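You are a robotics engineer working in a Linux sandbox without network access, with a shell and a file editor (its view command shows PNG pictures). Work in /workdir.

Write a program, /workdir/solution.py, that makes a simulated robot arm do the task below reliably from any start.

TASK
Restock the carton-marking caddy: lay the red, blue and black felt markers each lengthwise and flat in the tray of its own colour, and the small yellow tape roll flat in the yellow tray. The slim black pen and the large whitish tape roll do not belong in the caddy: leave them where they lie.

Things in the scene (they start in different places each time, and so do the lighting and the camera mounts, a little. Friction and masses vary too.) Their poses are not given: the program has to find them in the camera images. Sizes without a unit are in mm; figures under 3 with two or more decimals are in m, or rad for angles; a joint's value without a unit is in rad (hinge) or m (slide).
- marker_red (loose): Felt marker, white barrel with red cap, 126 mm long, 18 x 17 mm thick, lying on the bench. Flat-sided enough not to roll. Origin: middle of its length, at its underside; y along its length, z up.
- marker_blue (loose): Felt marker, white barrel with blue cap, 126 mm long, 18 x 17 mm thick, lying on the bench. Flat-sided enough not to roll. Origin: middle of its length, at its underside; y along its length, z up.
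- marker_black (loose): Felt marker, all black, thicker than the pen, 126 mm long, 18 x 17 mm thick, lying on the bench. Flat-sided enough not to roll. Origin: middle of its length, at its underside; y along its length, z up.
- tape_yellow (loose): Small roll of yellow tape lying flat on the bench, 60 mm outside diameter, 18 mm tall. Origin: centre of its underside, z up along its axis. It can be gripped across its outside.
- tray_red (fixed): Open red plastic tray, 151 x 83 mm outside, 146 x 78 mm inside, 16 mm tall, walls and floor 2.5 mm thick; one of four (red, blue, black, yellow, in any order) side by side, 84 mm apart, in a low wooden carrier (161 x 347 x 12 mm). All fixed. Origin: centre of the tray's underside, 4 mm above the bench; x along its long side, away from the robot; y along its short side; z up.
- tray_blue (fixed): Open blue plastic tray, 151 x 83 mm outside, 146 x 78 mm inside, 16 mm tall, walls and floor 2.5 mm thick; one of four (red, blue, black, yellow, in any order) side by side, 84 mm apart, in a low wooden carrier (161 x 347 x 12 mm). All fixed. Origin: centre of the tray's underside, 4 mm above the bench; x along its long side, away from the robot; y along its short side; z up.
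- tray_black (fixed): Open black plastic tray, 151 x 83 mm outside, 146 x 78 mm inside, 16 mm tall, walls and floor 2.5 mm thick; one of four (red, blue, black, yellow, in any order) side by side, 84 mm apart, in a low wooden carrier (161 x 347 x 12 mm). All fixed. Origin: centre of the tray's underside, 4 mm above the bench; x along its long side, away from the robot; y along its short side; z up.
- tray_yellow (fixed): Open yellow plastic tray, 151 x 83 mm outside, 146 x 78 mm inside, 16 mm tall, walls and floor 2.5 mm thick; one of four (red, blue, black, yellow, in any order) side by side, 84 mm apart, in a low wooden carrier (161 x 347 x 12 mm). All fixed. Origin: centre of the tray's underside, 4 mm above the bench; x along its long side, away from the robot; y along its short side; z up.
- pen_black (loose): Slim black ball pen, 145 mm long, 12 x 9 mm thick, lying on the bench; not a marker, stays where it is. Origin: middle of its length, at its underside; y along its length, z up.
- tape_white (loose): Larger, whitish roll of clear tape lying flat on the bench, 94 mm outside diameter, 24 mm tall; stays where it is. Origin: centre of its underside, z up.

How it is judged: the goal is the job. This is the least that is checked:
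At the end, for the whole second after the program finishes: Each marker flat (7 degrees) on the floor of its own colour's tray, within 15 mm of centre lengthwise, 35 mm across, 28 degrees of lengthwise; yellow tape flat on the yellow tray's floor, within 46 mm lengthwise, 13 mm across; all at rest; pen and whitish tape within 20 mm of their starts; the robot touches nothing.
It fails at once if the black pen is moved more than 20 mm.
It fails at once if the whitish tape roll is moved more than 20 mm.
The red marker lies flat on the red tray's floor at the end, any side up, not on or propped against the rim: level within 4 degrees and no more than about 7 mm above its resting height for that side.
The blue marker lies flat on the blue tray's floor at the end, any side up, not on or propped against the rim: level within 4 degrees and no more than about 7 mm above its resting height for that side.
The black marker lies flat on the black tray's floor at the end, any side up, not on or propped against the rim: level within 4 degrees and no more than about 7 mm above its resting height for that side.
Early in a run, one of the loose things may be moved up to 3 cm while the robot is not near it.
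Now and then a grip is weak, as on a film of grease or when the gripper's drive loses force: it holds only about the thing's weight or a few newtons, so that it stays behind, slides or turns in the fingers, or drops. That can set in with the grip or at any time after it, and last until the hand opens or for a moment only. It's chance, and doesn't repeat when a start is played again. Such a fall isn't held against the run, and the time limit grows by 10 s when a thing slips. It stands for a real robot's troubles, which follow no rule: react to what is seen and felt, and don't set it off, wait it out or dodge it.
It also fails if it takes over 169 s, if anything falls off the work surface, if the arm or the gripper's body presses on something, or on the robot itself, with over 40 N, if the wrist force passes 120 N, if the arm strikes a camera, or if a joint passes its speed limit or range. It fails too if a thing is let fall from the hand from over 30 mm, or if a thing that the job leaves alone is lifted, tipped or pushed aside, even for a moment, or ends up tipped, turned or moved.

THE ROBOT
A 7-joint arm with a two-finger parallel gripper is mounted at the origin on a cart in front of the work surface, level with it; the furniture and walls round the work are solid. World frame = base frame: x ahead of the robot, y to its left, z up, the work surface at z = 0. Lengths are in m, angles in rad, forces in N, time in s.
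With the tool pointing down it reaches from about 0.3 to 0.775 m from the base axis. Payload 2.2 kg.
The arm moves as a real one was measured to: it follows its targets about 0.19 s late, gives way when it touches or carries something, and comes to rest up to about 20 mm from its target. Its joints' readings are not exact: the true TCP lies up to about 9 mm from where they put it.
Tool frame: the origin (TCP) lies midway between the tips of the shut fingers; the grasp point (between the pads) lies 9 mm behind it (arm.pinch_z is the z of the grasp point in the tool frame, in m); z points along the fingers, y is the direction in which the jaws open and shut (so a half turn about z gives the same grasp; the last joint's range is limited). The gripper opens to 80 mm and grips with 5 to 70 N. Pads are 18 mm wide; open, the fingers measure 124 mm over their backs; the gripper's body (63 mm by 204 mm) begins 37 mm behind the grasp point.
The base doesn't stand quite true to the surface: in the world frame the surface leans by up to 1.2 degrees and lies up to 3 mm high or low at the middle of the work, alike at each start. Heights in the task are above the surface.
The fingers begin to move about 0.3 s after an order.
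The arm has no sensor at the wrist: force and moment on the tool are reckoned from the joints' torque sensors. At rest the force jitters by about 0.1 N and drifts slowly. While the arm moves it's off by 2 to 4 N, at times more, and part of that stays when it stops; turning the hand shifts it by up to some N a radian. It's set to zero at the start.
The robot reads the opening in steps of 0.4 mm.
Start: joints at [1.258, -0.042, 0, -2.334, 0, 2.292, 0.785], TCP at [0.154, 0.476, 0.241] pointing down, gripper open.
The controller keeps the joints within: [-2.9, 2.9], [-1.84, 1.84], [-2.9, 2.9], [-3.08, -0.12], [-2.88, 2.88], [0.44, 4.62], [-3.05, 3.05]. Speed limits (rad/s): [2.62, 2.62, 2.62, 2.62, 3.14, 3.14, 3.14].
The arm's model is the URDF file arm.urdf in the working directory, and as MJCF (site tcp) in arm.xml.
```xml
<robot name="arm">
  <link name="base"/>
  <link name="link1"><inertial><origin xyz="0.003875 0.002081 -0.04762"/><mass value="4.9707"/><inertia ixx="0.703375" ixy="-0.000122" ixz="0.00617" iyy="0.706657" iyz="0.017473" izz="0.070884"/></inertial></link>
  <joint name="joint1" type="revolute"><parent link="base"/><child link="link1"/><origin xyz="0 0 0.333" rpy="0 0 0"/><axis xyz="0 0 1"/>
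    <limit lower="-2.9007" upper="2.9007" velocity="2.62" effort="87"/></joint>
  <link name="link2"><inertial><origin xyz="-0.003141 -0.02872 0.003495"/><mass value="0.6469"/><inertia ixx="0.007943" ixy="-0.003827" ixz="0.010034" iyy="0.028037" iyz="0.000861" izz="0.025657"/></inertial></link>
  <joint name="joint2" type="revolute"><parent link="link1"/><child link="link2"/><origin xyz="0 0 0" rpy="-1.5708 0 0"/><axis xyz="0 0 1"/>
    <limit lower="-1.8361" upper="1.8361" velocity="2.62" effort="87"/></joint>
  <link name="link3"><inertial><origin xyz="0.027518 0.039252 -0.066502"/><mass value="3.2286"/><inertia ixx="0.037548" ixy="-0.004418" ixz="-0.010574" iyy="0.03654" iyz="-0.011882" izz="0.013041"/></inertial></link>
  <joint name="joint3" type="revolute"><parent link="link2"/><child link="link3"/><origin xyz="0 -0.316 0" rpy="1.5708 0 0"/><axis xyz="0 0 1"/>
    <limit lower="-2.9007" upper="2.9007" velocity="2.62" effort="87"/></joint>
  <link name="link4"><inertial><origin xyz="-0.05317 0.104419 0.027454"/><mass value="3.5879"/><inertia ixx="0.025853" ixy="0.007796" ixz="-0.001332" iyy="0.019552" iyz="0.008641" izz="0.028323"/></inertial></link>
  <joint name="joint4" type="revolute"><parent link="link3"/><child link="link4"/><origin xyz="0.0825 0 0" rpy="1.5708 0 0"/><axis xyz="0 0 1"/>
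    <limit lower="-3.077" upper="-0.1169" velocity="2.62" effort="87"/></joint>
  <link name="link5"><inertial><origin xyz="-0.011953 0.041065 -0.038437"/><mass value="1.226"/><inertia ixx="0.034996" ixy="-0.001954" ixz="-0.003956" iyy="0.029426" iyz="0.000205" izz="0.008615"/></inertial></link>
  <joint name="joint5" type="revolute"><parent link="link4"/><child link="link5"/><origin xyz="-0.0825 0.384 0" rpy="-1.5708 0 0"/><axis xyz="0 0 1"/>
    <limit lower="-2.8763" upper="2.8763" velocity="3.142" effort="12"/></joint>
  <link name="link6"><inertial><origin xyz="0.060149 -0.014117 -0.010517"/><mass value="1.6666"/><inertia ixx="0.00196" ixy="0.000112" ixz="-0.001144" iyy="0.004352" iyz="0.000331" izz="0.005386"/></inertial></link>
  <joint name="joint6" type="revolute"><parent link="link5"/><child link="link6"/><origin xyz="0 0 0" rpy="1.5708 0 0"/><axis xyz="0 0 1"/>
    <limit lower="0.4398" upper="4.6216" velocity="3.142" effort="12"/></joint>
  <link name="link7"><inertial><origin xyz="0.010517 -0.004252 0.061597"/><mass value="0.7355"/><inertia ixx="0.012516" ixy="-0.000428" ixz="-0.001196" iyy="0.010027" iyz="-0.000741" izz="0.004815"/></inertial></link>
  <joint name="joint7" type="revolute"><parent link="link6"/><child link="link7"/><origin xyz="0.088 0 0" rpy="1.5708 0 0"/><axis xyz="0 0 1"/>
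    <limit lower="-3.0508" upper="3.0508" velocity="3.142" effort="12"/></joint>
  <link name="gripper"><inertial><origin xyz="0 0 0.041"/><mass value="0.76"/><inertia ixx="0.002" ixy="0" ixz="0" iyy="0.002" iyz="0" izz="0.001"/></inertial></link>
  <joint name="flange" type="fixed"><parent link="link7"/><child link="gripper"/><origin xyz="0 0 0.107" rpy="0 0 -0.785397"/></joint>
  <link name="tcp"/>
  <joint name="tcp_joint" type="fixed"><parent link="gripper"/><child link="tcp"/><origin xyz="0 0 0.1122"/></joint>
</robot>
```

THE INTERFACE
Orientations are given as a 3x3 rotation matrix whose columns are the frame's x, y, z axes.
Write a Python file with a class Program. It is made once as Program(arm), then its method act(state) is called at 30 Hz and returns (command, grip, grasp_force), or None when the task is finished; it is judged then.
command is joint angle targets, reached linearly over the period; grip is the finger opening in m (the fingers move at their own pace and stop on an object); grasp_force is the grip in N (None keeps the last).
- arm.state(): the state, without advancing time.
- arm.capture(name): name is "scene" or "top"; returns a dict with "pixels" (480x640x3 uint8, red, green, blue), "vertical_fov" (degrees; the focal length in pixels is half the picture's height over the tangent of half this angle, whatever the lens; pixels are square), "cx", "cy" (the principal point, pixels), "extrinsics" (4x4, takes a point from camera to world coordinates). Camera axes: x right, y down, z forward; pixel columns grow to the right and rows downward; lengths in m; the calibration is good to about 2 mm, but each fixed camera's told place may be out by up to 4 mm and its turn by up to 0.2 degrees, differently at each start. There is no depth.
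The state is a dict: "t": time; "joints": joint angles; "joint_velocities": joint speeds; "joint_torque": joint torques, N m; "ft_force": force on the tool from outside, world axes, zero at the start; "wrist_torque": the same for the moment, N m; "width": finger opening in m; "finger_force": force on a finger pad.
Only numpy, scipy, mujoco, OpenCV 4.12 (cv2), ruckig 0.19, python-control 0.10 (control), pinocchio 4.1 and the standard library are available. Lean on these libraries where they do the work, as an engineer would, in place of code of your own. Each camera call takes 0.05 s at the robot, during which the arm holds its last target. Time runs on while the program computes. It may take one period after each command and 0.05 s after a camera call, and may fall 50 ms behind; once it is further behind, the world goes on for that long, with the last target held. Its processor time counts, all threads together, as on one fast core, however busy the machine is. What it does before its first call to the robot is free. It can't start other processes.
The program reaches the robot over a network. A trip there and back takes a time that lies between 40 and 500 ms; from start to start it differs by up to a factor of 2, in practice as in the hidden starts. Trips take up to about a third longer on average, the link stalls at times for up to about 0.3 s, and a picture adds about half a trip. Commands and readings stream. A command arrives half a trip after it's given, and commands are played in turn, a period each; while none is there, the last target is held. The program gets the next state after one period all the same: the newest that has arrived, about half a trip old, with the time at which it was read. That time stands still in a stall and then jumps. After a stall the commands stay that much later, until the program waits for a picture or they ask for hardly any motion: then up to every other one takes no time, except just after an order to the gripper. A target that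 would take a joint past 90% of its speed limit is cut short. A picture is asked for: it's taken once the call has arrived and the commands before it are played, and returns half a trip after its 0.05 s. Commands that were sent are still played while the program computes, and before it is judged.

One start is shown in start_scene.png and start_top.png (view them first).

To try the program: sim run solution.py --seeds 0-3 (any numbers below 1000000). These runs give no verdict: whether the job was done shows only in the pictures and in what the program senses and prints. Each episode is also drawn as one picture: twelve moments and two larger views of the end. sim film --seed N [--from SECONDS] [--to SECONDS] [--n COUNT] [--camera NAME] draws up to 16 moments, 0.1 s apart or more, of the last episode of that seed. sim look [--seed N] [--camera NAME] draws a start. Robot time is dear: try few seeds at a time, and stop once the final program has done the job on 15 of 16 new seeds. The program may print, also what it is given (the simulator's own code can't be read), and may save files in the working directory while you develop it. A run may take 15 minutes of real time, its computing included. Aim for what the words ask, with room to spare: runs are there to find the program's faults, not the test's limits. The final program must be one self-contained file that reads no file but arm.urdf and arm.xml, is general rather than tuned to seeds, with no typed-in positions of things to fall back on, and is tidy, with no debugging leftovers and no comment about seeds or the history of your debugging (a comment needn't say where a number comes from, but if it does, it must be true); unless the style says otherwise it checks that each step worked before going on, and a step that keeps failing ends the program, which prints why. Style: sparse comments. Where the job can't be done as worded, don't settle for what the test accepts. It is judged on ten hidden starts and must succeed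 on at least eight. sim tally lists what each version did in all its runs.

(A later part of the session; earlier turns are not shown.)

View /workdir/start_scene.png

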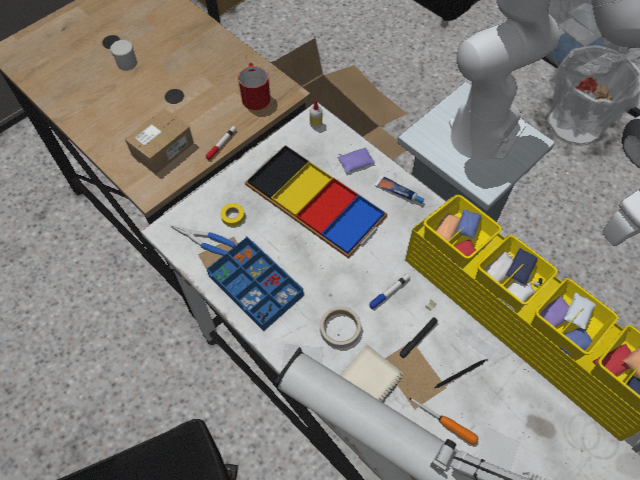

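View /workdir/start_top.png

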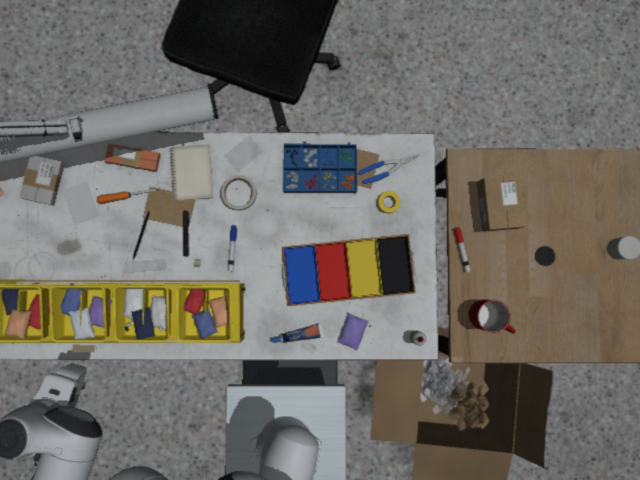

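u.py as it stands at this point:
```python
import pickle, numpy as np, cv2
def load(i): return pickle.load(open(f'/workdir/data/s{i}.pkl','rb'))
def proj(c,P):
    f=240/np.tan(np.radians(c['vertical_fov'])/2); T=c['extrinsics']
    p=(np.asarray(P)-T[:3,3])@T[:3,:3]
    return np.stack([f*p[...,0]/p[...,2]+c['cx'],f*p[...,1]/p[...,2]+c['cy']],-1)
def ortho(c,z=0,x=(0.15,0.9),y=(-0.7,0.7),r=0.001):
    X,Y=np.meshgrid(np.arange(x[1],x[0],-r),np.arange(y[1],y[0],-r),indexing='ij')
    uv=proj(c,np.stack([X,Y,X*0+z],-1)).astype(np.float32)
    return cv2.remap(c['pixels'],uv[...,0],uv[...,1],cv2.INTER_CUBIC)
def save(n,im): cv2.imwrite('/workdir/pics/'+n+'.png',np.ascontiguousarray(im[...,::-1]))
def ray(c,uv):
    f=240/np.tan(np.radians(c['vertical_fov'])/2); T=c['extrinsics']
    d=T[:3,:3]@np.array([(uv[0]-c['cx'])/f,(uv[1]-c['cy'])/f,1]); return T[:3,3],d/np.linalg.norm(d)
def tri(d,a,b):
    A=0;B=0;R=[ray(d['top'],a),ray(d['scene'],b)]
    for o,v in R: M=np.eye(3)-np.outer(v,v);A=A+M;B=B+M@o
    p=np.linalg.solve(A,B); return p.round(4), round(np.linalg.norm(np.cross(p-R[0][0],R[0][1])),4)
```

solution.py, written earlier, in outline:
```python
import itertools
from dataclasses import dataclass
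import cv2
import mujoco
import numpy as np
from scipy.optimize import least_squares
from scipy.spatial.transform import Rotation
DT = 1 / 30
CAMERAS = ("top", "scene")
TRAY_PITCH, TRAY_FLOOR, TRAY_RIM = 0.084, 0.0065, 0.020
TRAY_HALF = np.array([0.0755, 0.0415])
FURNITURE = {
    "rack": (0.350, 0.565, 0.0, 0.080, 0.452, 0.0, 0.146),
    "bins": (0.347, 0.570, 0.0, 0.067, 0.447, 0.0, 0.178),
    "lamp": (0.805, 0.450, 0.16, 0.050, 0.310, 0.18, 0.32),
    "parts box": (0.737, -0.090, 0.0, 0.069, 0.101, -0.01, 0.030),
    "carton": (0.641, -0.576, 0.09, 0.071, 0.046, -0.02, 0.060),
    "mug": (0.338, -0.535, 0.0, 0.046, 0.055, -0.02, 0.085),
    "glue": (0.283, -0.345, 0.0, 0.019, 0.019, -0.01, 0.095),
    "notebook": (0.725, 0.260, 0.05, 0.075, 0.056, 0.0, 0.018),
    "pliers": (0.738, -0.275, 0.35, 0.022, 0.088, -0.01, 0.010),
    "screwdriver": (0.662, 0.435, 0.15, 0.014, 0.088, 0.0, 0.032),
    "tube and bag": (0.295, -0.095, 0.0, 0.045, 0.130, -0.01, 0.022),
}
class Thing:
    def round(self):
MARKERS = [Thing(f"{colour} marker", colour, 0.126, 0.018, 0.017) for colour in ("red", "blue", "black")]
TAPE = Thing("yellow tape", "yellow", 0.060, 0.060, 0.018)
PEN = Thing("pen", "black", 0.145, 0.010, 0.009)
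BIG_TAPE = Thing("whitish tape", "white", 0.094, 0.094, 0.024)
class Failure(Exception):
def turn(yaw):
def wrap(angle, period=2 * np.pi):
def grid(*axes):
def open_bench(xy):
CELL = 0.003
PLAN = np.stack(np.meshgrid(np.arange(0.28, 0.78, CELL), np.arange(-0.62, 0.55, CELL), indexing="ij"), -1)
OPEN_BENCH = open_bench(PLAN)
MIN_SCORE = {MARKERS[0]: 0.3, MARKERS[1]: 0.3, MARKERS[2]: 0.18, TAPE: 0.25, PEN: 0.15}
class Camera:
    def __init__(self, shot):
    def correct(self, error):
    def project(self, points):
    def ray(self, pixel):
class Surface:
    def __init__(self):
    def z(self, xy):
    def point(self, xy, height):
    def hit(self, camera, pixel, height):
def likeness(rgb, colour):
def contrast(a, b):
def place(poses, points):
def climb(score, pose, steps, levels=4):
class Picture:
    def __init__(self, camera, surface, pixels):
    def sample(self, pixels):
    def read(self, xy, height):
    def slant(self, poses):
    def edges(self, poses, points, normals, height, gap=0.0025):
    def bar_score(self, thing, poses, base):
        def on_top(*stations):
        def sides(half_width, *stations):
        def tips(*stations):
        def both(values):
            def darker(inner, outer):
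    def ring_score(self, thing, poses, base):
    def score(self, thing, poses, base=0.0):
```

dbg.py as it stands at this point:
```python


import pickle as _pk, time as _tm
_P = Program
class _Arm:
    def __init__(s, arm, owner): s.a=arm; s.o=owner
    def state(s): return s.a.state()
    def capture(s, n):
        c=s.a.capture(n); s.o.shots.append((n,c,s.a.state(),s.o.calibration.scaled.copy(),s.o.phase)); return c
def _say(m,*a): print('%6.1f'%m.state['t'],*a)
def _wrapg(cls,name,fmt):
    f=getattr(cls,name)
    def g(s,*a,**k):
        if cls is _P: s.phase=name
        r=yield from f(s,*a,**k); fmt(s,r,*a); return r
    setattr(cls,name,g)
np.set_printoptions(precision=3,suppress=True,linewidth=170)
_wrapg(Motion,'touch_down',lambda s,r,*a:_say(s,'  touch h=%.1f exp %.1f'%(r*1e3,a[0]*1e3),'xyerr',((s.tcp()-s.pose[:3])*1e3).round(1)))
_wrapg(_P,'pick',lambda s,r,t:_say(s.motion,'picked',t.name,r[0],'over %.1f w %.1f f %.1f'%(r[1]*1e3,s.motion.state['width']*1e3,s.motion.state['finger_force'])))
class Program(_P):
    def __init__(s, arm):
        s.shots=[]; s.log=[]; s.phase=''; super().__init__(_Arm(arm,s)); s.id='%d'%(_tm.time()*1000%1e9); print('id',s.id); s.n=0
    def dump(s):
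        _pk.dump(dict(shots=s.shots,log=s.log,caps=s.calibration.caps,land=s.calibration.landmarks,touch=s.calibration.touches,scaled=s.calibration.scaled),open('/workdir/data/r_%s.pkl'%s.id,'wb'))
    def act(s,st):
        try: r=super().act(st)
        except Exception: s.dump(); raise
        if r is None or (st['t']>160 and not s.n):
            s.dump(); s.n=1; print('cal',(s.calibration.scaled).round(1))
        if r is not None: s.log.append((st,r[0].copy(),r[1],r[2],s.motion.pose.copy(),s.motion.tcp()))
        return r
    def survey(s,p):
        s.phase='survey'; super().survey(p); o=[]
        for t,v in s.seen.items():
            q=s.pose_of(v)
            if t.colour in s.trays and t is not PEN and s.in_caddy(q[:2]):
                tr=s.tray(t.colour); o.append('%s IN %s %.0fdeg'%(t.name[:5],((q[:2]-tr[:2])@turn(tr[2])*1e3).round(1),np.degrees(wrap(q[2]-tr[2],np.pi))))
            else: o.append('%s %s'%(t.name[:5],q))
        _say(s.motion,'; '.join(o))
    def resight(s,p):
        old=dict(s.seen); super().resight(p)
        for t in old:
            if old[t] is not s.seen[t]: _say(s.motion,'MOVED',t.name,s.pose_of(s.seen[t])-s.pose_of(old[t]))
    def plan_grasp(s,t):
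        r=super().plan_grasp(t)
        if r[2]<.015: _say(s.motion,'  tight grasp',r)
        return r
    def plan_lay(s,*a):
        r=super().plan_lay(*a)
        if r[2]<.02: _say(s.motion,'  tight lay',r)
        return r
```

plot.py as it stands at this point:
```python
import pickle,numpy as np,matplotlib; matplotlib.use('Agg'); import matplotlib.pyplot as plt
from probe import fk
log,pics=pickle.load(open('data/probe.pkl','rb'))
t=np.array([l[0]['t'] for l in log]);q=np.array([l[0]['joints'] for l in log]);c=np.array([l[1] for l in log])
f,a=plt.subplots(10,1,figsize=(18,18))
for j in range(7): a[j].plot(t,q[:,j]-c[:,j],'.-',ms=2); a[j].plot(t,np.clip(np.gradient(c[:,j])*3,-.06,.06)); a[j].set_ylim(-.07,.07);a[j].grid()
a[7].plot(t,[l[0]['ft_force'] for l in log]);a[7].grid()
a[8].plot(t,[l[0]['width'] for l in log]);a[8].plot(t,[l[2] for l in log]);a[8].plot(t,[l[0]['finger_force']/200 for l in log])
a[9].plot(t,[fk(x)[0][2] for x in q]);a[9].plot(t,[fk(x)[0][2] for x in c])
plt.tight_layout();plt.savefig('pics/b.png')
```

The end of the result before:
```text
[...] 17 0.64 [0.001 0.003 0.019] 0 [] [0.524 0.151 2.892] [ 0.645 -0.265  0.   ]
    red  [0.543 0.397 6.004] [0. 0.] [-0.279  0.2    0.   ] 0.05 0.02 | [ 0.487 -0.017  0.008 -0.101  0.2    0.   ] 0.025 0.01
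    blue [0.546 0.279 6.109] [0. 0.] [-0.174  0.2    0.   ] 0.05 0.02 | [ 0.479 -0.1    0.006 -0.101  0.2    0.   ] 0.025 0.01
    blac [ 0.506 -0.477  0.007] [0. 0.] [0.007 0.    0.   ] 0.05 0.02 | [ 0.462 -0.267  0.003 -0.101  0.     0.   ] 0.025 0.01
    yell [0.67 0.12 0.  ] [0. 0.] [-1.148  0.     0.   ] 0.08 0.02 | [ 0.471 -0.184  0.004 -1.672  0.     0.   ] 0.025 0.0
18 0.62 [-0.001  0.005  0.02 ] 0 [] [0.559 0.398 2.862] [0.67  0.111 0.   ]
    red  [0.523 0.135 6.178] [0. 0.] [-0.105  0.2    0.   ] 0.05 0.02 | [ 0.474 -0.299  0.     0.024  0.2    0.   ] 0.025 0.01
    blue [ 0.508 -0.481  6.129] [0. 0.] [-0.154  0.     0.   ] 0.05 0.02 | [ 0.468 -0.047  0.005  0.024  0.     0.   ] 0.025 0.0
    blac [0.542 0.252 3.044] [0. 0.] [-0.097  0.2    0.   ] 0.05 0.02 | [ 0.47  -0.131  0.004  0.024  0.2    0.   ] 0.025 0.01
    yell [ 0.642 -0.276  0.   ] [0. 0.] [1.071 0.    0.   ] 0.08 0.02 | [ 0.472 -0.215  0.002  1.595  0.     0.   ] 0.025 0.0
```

```bash
cd /workdir; time sim run dev.py --seeds 0-2
```

```text
seed 0: ran (98.14 s, 3.38 s of it while the program computed)
  peaks (forces smoothed over 0.04 s; joint_speed as a share of its limit): {'wrist_N': 12.8, 'joint_speed': 0.67}
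  printed:
    id 214316264
       0.0 red m [ 0.511 -0.476  0.282]; blue  [0.518 0.135 0.105]; black [0.546 0.393 0.015]; yello [0.672 0.103 0.   ]; pen [0.56  0.268 0.264]; whiti [ 0.643 -0.263  0.   ]
       4.2 MOVED blue marker [ 0.009  0.013 -0.005]
      10.3   touch h=6.4 exp 0.0 xyerr [-0.   0.4 -2. ]
      11.5 picked blue marker [0.526 0.148 0.003 0.1   0.2   0.   ] over -1.1 w 15.0 f 34.1
      19.9   touch h=9.8 exp 6.5 xyerr [ 0.1 -1.1 -2.1]
      23.4 red m [ 0.51  -0.482  0.289]; blue  IN [4.9 2.5] -2deg; black [0.546 0.389 0.013]; yello [0.671 0.101 0.   ]; pen [0.562 0.265 0.259]; whiti [ 0.64  -0.266  0.   ]
      34.0   touch h=4.5 exp 0.0 xyerr [-0.4  0.3 -2.2]
      35.3 picked black marker [0.546 0.39  0.01  0.012 0.2   0.   ] over -0.5 w 14.6 f 34.8
      44.0   touch h=11.3 exp 6.5 xyerr [-0.1 -1.2 -2. ]
      47.8 red m [ 0.51  -0.483  0.284]; blue  IN [5.  1.9] -4deg; yello [0.671 0.101 0.   ]; pen [0.563 0.265 0.264]; whiti [ 0.64  -0.266  0.   ]
      58.0   touch h=3.9 exp 0.0 xyerr [ 0.4  0.4 -2.1]
      59.1 picked red marker [ 0.51  -0.483 -0.01   0.044  0.     0.   ] over -0.9 w 14.6 f 35.0
      67.4   touch h=6.2 exp 6.5 xyerr [ 0.7 -0.  -2. ]
      70.9 red m IN [1.1 4.1] 2deg; blue  IN [4.9 2. ] -4deg; yello [0.671 0.101 0.   ]; pen [0.562 0.265 0.262]; whiti [ 0.64  -0.266  0.   ]
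      81.7   touch h=4.0 exp 0.0 xyerr [-1.1  0.4 -2.1]
      82.9 picked yellow tape [ 0.671  0.101  0.005 -1.49   0.     0.   ] over 0.7 w 58.5 f 35.0
      91.0   touch h=9.5 exp 6.5 xyerr [ 1.5 -0.3 -2. ]
      95.1 red m IN [1.1 4. ] 3deg; blue  IN [5.  2.2] -3deg; pen [0.572 0.268 0.262]; whiti [ 0.64  -0.266  0.   ]
    Stopped: the black marker is not in sight; the yellow tape is not in sight.
    cal [-0.3 -0.2  0.6 -1.1 -0.3  0.7  0.  -1.6 -0.9  0.1  0.4 -0.3  0.2  1.5 -0.1 -1.1 -1.6 -0.   1.   0.2  1.2  1.3]
seed 1: ran (95.01 s, 3.59 s of it while the program computed)
  peaks (forces smoothed over 0.04 s; joint_speed as a share of its limit): {'wrist_N': 13.43, 'joint_speed': 0.6}
  printed:
    id 214316135
       0.0 red m [0.513 0.153 0.013]; blue  [0.559 0.413 0.015]; black [0.532 0.252 0.057]; yello [ 0.642 -0.267  0.   ]; pen [ 0.528 -0.477 -0.027]; whiti [0.673 0.118 0.   ]
      10.0   touch h=4.4 exp 0.0 xyerr [ 0.6  0.1 -2.1]
      11.1 picked red marker [0.513 0.151 0.003 0.012 0.2   0.   ] over -1.2 w 14.6 f 34.5
      19.3   touch h=9.8 exp 6.5 xyerr [ 0.1 -0.9 -2.1]
      22.7 red m IN [-7.1  1.5] 0deg; blue  [0.56  0.407 0.02 ]; black [0.533 0.247 0.057]; yello [ 0.642 -0.274  0.   ]; pen [ 0.527 -0.487 -0.027]; whiti [0.676 0.115 0.   ]
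      32.1   touch h=2.6 exp 0.0 xyerr [ 0.3  0.5 -2.2]
      33.2 picked black marker [0.533 0.247 0.006 0.057 0.2   0.   ] over -1.0 w 15.0 f 34.9
      42.2   touch h=10.0 exp 6.5 xyerr [-0.6 -1.  -2.1]
      45.9 red m IN [-7.3  1.6] 0deg; blue  [0.56  0.407 0.015]; yello [ 0.642 -0.274  0.   ]; pen [ 0.526 -0.487 -0.027]; whiti [0.676 0.115 0.   ]
      56.3   touch h=3.0 exp 0.0 xyerr [-0.5  0.4 -2.2]
      57.5 picked blue marker [0.56  0.407 0.01  0.015 0.2   0.   ] over -0.2 w 14.6 f 34.7
      65.9   touch h=8.8 exp 6.5 xyerr [ 0.9 -0.7 -2. ]
      69.3 red m IN [-7.2  1.5] 0deg; blue  IN [2.  0.5] -3deg; yello [ 0.642 -0.274  0.   ]; pen [ 0.526 -0.487 -0.023]; whiti [0.676 0.115 0.   ]
      79.1   touch h=4.2 exp 0.0 xyerr [-0.2 -0.  -2.1]
      80.1 picked yellow tape [ 0.642 -0.274 -0.005  1.008  0.     0.   ] over -0.0 w 58.5 f 35.0
      87.9   touch h=8.5 exp 6.5 xyerr [ 2.2 -0.9 -2.3]
      92.0 red m IN [-7.3  1.6] 0deg; blue  IN [1.8 0.2] -3deg; pen [ 0.527 -0.486 -0.015]; whiti [0.676 0.115 0.   ]
    Stopped: the black marker is not in sight; the yellow tape is not in sight.
    cal [ 0.1  0.4  0.7 -1.1 -0.2  0.5  0.  -0.1 -1.4  0.  -0.5 -0.9  0.3 -0.1  0.5  0.5 -1.4  1.3 -0.3 -0.   0.8  1.3]
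seed 2: ran (102.91 s, 3.72 s of it while the program computed)
  peaks (forces smoothed over 0.04 s; joint_speed as a share of its limit): {'wrist_N': 15.51, 'joint_speed': 0.65}
  printed:
    id 214316194
       0.0 red m [0.554 0.379 0.005]; blue  [0.531 0.153 6.104]; black [0.551 0.248 0.075]; yello [0.681 0.117 0.   ]; pen [ 0.521 -0.474  0.202]; whiti [ 0.649 -0.278  0.   ]
       4.3 MOVED black marker [0.01  0.027 0.   ]
      11.0   touch h=4.5 exp 0.0 xyerr [ 0.4  0.5 -2.2]
      12.2 picked blue marker [ 0.529  0.151  0.003 -0.179  0.2    0.   ] over -0.9 w 15.0 f 34.9
      21.1   touch h=10.8 exp 6.5 xyerr [ 0.7 -1.1 -2.1]
      24.7 red m [ 0.552  0.375 -0.005]; blue  IN [2.6 0.6] -2deg; black [0.557 0.271 0.082]; yello [0.678 0.114 0.   ]; pen [ 0.518 -0.483  0.212]; whiti [ 0.646 -0.281  0.   ]
      36.1   touch h=1.8 exp 0.0 xyerr [ 0.1  0.8 -2.2]
      37.3 picked black marker [0.556 0.271 0.008 0.082 0.2   0.   ] over -0.8 w 15.0 f 34.7
      46.6   touch h=11.9 exp 6.5 xyerr [-0.4 -1.1 -2.1]
      50.4 red m [ 0.552  0.375 -0.013]; blue  IN [2.7 0.5] -2deg; yello [0.678 0.113 0.   ]; pen [ 0.517 -0.484  0.207]; whiti [ 0.646 -0.281  0.   ]
      61.4   touch h=2.0 exp 0.0 xyerr [-0.2  0.6 -2.2]
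      62.7 picked red marker [ 0.552  0.375  0.011 -0.012  0.2    0.   ] over -0.1 w 14.6 f 34.7
      71.7   touch h=10.6 exp 6.5 xyerr [ 1.  -0.3 -2.2]
      75.2 red m IN [2.6 1.6] -2deg; blue  IN [2.6 0.6] -2deg; yello [0.678 0.113 0.   ]; pen [ 0.517 -0.484  0.209]; whiti [ 0.646 -0.281  0.   ]
      86.0   touch h=4.3 exp 0.0 xyerr [-0.5 -0.5 -2.1]
      87.1 picked yellow tape [ 0.678  0.113  0.004 -1.551  0.     0.   ] over -0.1 w 58.5 f 34.8
      95.5   touch h=11.6 exp 6.5 xyerr [ 1.4 -0.2 -2. ]
      99.7 red m IN [2.6 1.4] -2deg; blue  IN [2.7 0.5] -2deg; pen [ 0.518 -0.484  0.217]; whiti [ 0.646 -0.281  0.   ]
    Stopped: the black marker is not in sight; the yellow tape is not in sight.
    cal [-0.   0.2  0.5 -0.7 -0.1  0.3  0.  -1.3 -0.4 -0.4 -0.3 -0.   0.4  0.7 -0.7  0.8 -1.8  1.1  0.7 -0.1  1.4  1.6]
seed 0 drawn, picture: /workdir/pics/film_23_0.png
seed 1 drawn, picture: /workdir/pics/film_23_1.png
seed 2 drawn, picture: /workdir/pics/film_23_2.png
3 run

real	2m15.470s
user	0m0.025s
sys	0m0.007s
```

```bash
cd /workdir; cat > v.py <<'E'
from solution import *
import pickle,glob
from u import save
np.set_printoptions(precision=3,suppress=True,linewidth=170)
class A:
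    def __init__(s,shots): s.shots=shots; s.i=0
    def capture(s,n): s.cur=s.shots[s.i]; s.i+=1; assert s.cur[0]==n; return s.cur[1]
    def state(s): return s.cur[2]
def replay(f):
    d=pickle.load(open(f,'rb')); p=Program(A(d['shots'])); p.motion=Motion(p.model,p.calibration,d['log'][0][0]); p.first_survey(); p.calibration.apply(d['scaled']); return p,d
def pics(p,d,i): return {n:Picture(p.cameras[n],p.surface,c['pixels']) for n,c,*_ in d['shots'][i:i+2]} if i!=-2 else {n:Picture(p.cameras[n],p.surface,c['pixels']) for n,c,*_ in d['shots'][-2:]}
def caddy_view(p,pic,gamma=.6,h=.015):
    g=np.stack(np.meshgrid(np.arange(.1,-.1,-.0005),np.arange(.19,-.19,-.0005),indexing='ij'),-1)
    im=pic.read(place(p.pose_of(p.caddy)[None],g.reshape(-1,2)).reshape(g.shape),h)
    return (np.clip(im/1.2,0,1)**gamma*255).astype(np.uint8)
E
python3 -c "
from v import *
o=[]
for f in sorted(glob.glob('data/r_*')):
    p,d=replay(f); P=pics(p,d,-2); o.append(np.hstack([caddy_view(p,P[c]) for c in CAMERAS]))
save('a',np.vstack(o))"
```

View /workdir/pics/a.png

View /workdir/pics/film_23_1.png

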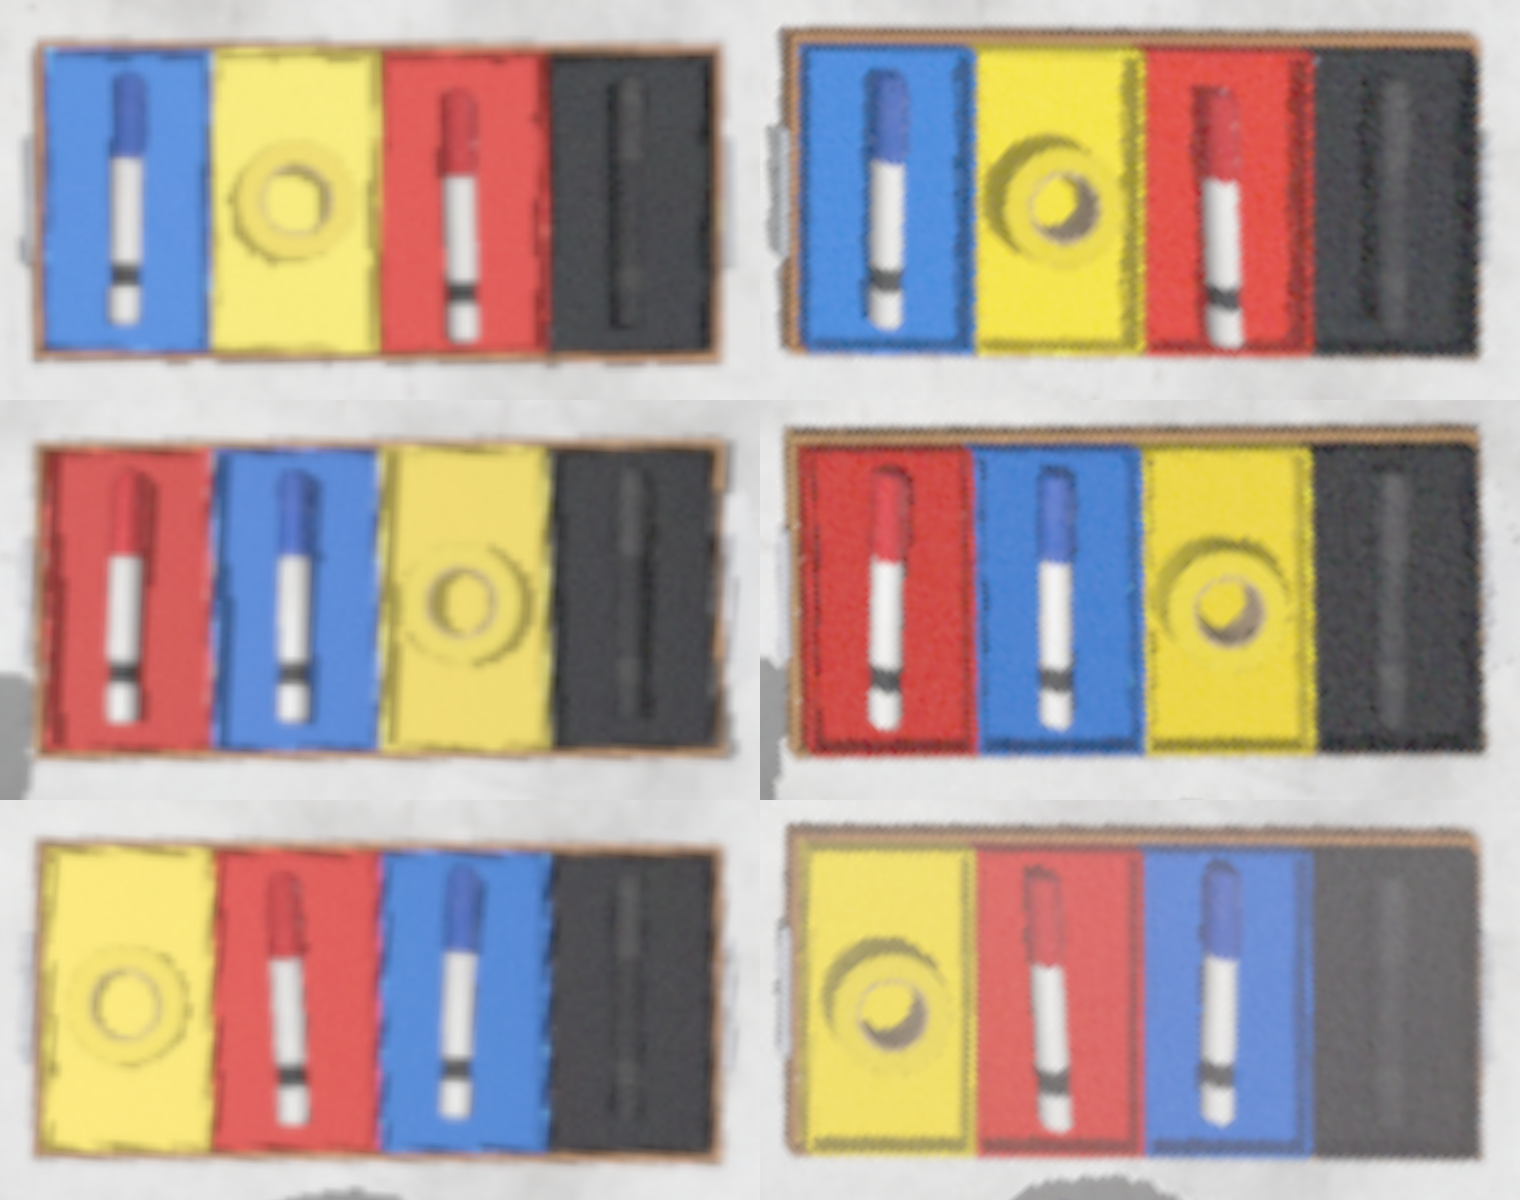

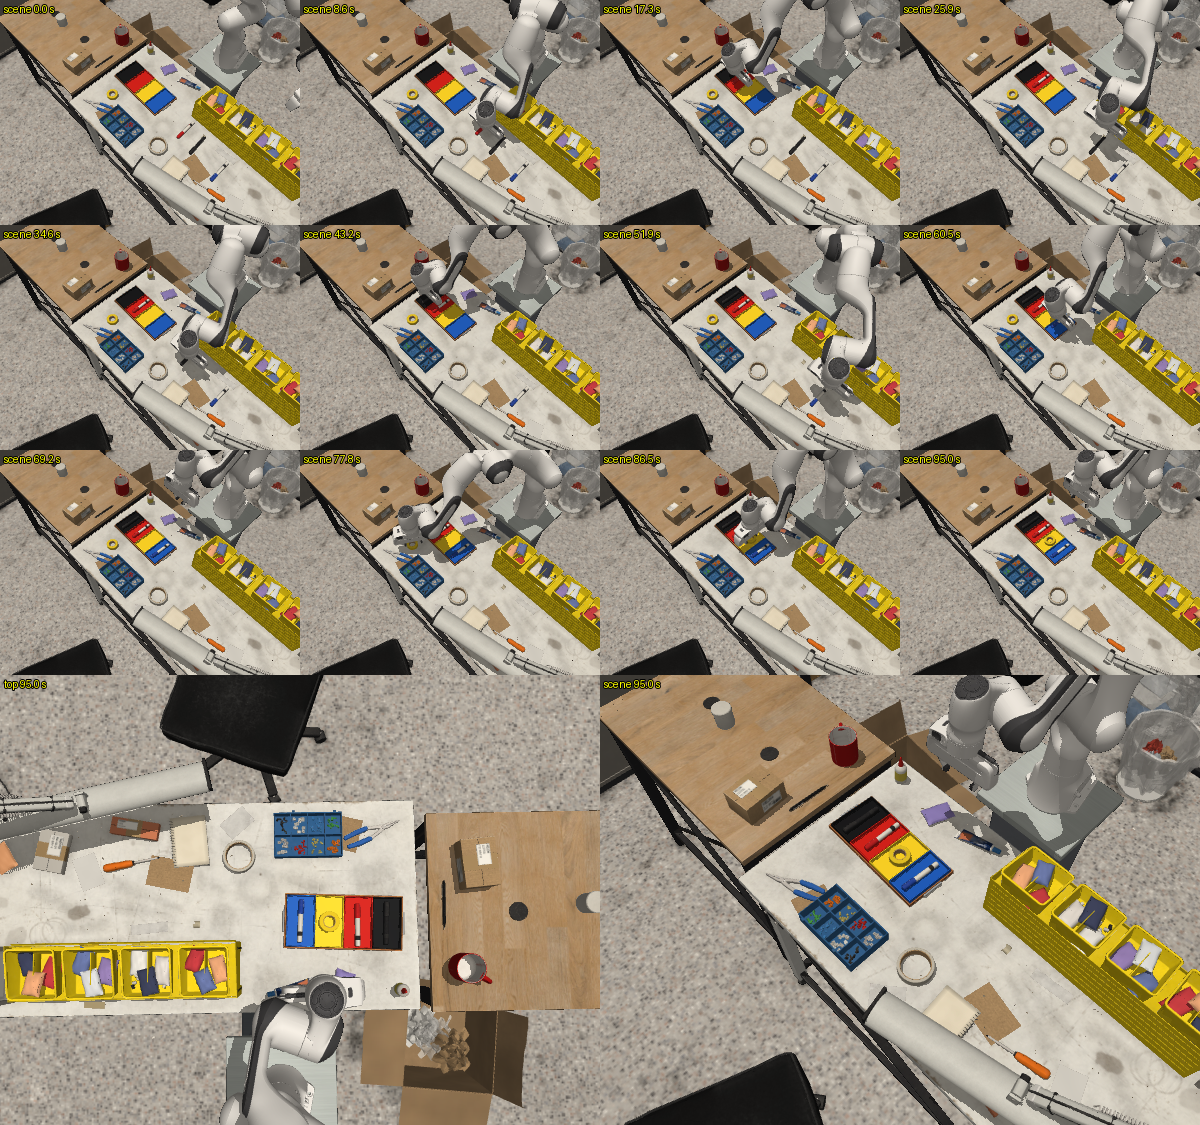

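```bash
cd /workdir; python3 -c "
from v import *
o=[]
g=np.stack(np.meshgrid(np.arange(.09,-.09,-.0005),np.arange(.05,-.05,-.0005),indexing='ij'),-1)
for f in sorted(glob.glob('data/r_*')):
    p,d=replay(f); P=pics(p,d,-2);R=pics(p,d,0); r=[]
    for col in ('black','yellow'):
      for c in CAMERAS:
        xy=place(p.tray(col)[None],g.reshape(-1,2)).reshape(g.shape)
        a,b=P[c].read(xy,.02),R[c].read(xy,.02)
        r.append(np.clip(128+np.log((a+.02)/(b+.02))*250,0,255).astype(np.uint8))
    o.append(np.hstack(r))
    for i in (0,2,6):
        P=pics(p,d,i); print(f,d['shots'][i][2]['t'],[ P['scene'].search_near(t,p.pose_of(p.seen[t]),.036,swing=.2) for t in MARKERS[:2]])
save('a',cv2.resize(np.vstack(o),None,fx=1.5,fy=1.5))" | sed 's/array//g;s/np.float32//g'
```

View /workdir/pics/a.png

```text
data/r_214316135.pkl 0.3333 [(([0.512, 0.15 , 0.003]), (0.8515526)), (([0.56 , 0.407, 0.005]), (0.7750778))]
data/r_214316135.pkl 4.4417 [(([0.513, 0.148, 0.033]), (0.7952272)), (([0.56 , 0.407, 0.01 ]), (0.77151287))]
data/r_214316135.pkl 23.1667 [(([ 0.47 ,  0.106, -0.337]), (0.0)), (([ 0.56 ,  0.409, -0.015]), (0.76616275))]
data/r_214316194.pkl 0.3417 [(([ 0.552,  0.374, -0.   ]), (0.8069717)), (([0.529, 0.148, 6.119]), (0.7632928))]
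data/r_214316194.pkl 4.7333 [(([ 0.552,  0.374, -0.   ]), (0.7987621)), (([0.529, 0.148, 6.119]), (0.7702082))]
data/r_214316194.pkl 25.325 [(([ 0.552,  0.375, -0.02 ]), (0.8108331)), (([0.485, 0.106, 5.754]), (0.0))]
data/r_214316264.pkl 0.3583 [(([ 0.511, -0.482,  0.297]), (0.54995364)), (([0.518, 0.134, 0.085]), (0.45430624))]
data/r_214316264.pkl 4.6167 [(([ 0.511, -0.482,  0.297]), (0.5385827)), (([0.527, 0.146, 0.105]), (0.36146188))]
data/r_214316264.pkl 23.8667 [(([ 0.511, -0.482,  0.297]), (0.55360836)), (([ 0.475,  0.089, -0.245]), (0.0))]
```

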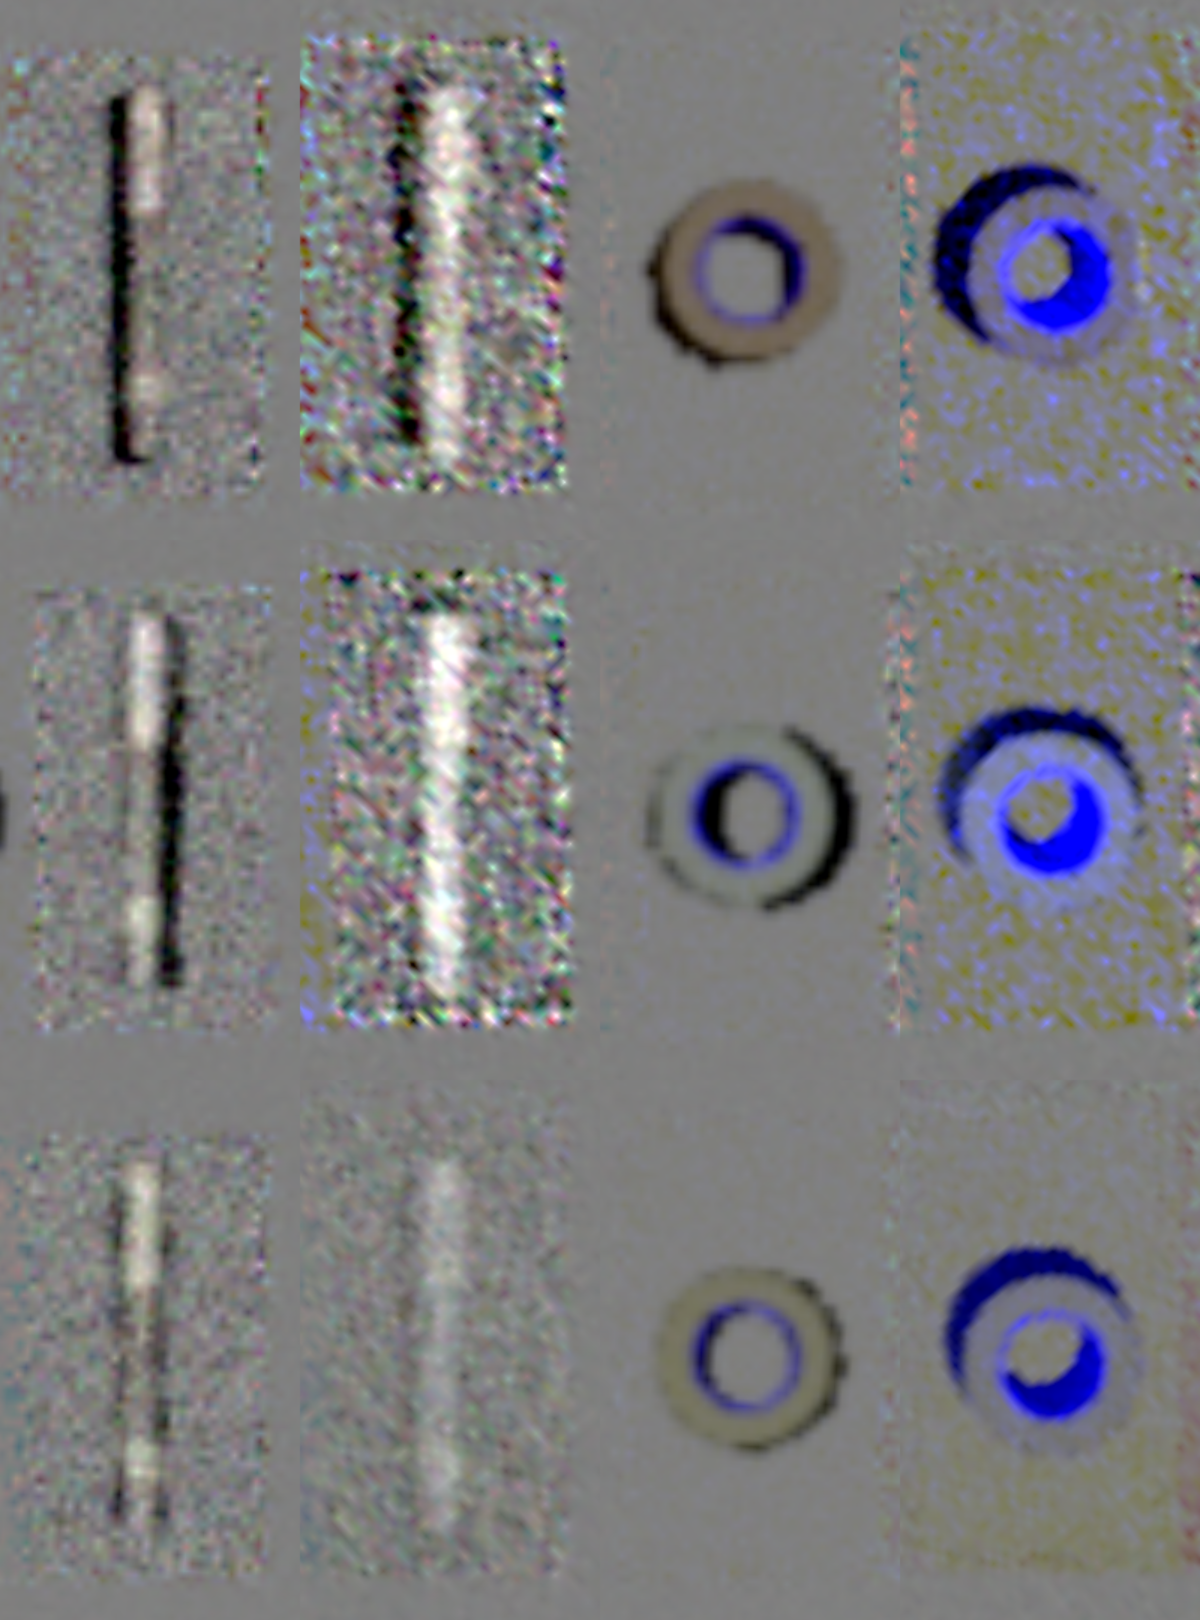

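```bash
cd /workdir; sim film --seed 1 --from 4 --to 20 --n 16 --camera scene; cat > pl.py <<'E'
import sys,pickle,numpy as np,matplotlib; matplotlib.use('Agg'); import matplotlib.pyplot as plt
d=pickle.load(open('data/r_%s.pkl'%sys.argv[1],'rb'));a,b=map(float,sys.argv[2:4]);L=[l for l in d['log'] if a<l[0]['t']<b]
t=[l[0]['t'] for l in L];f,x=plt.subplots(5,1,figsize=(16,12),sharex=True)
x[0].plot(t,[l[4][2] for l in L]);x[0].plot(t,[l[5][2] for l in L]);x[0].set_ylim(-.03,.1)
x[1].plot(t,[(l[5]-l[4][:3])[:2]*1e3 for l in L]);x[1].set_ylim(-12,12)
x[2].plot(t,[l[0]['ft_force'] for l in L]);x[3].plot(t,[l[0]['width']*1e3 for l in L]);x[3].plot(t,[l[0]['finger_force'] for l in L]);x[3].plot(t,[l[2]*1e3 for l in L],':')
x[4].plot(t,[l[0]['wrist_torque'] for l in L])
for y in x:y.grid()
plt.tight_layout();plt.savefig('pics/b.png')
E
python3 pl.py 214316135 3 24
```

View /workdir/pics/b.png

```text
picture: /workdir/pics/part_0_1.png
```

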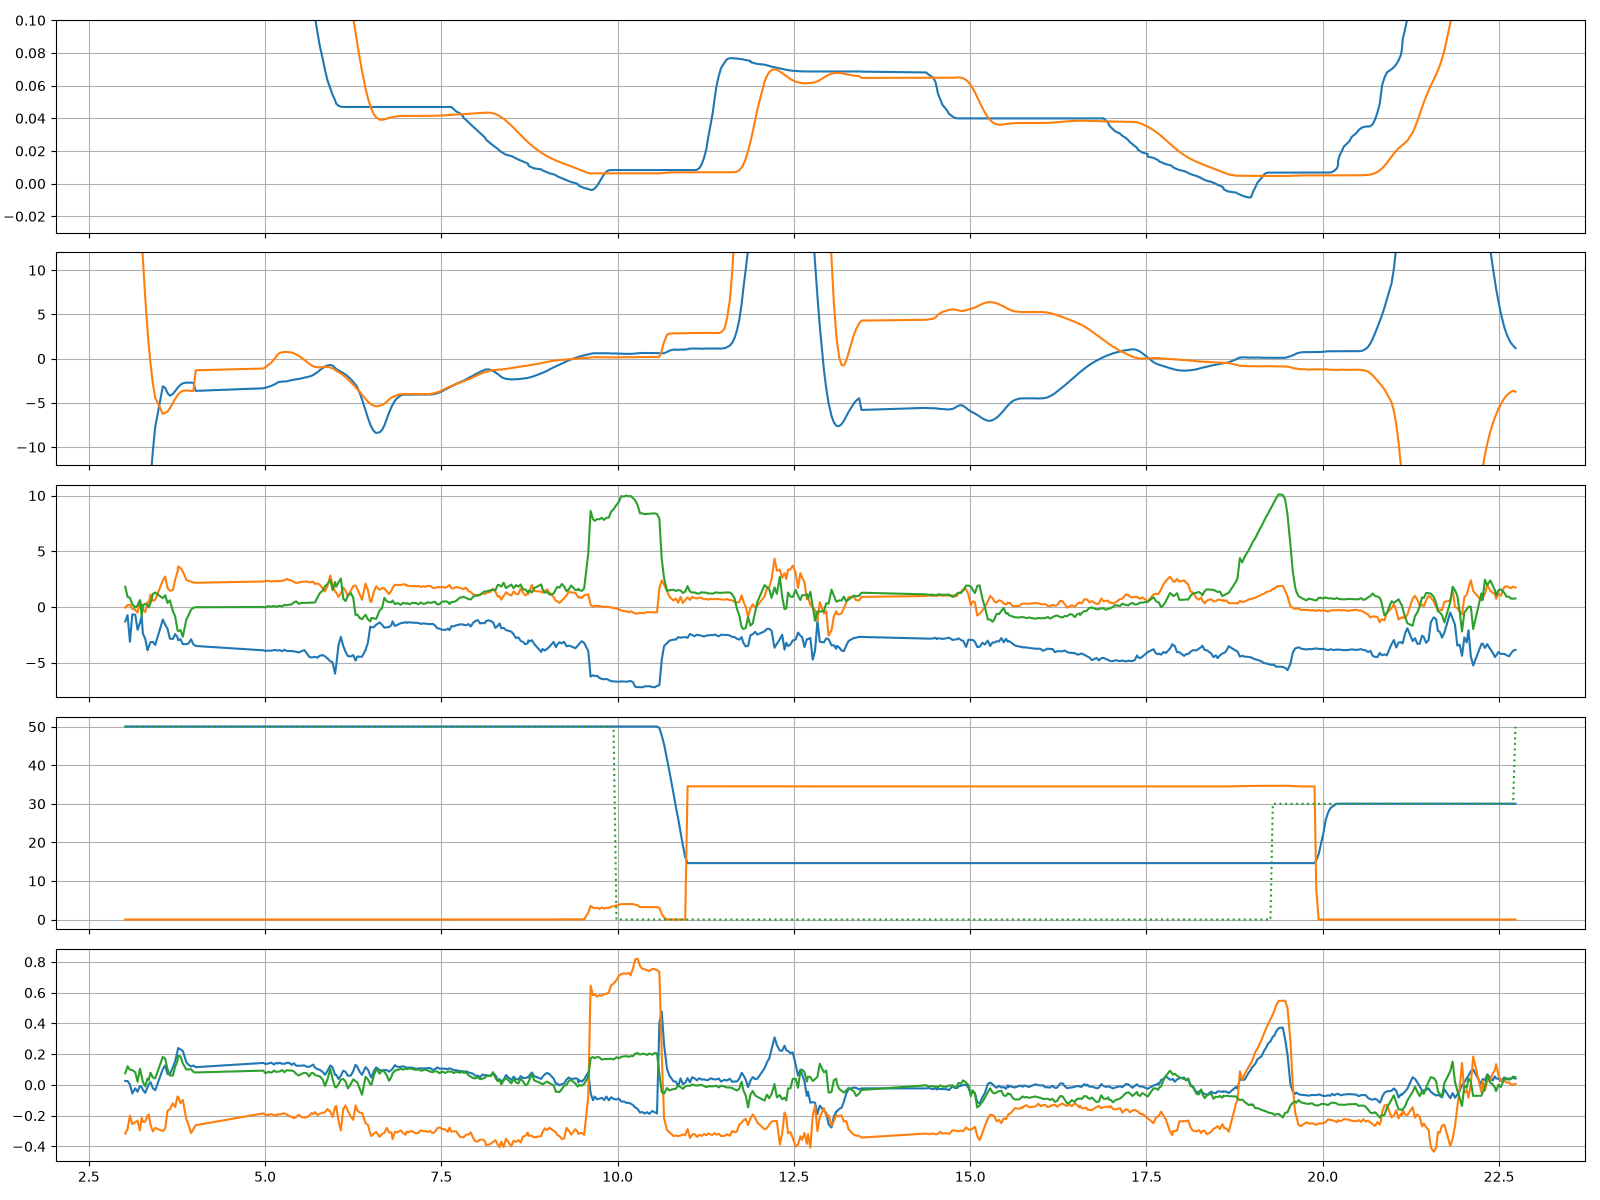

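View /workdir/pics/part_0_1.png

```bash
cd /workdir; python3 pl.py 214316135 28 70
```

View /workdir/pics/b.png

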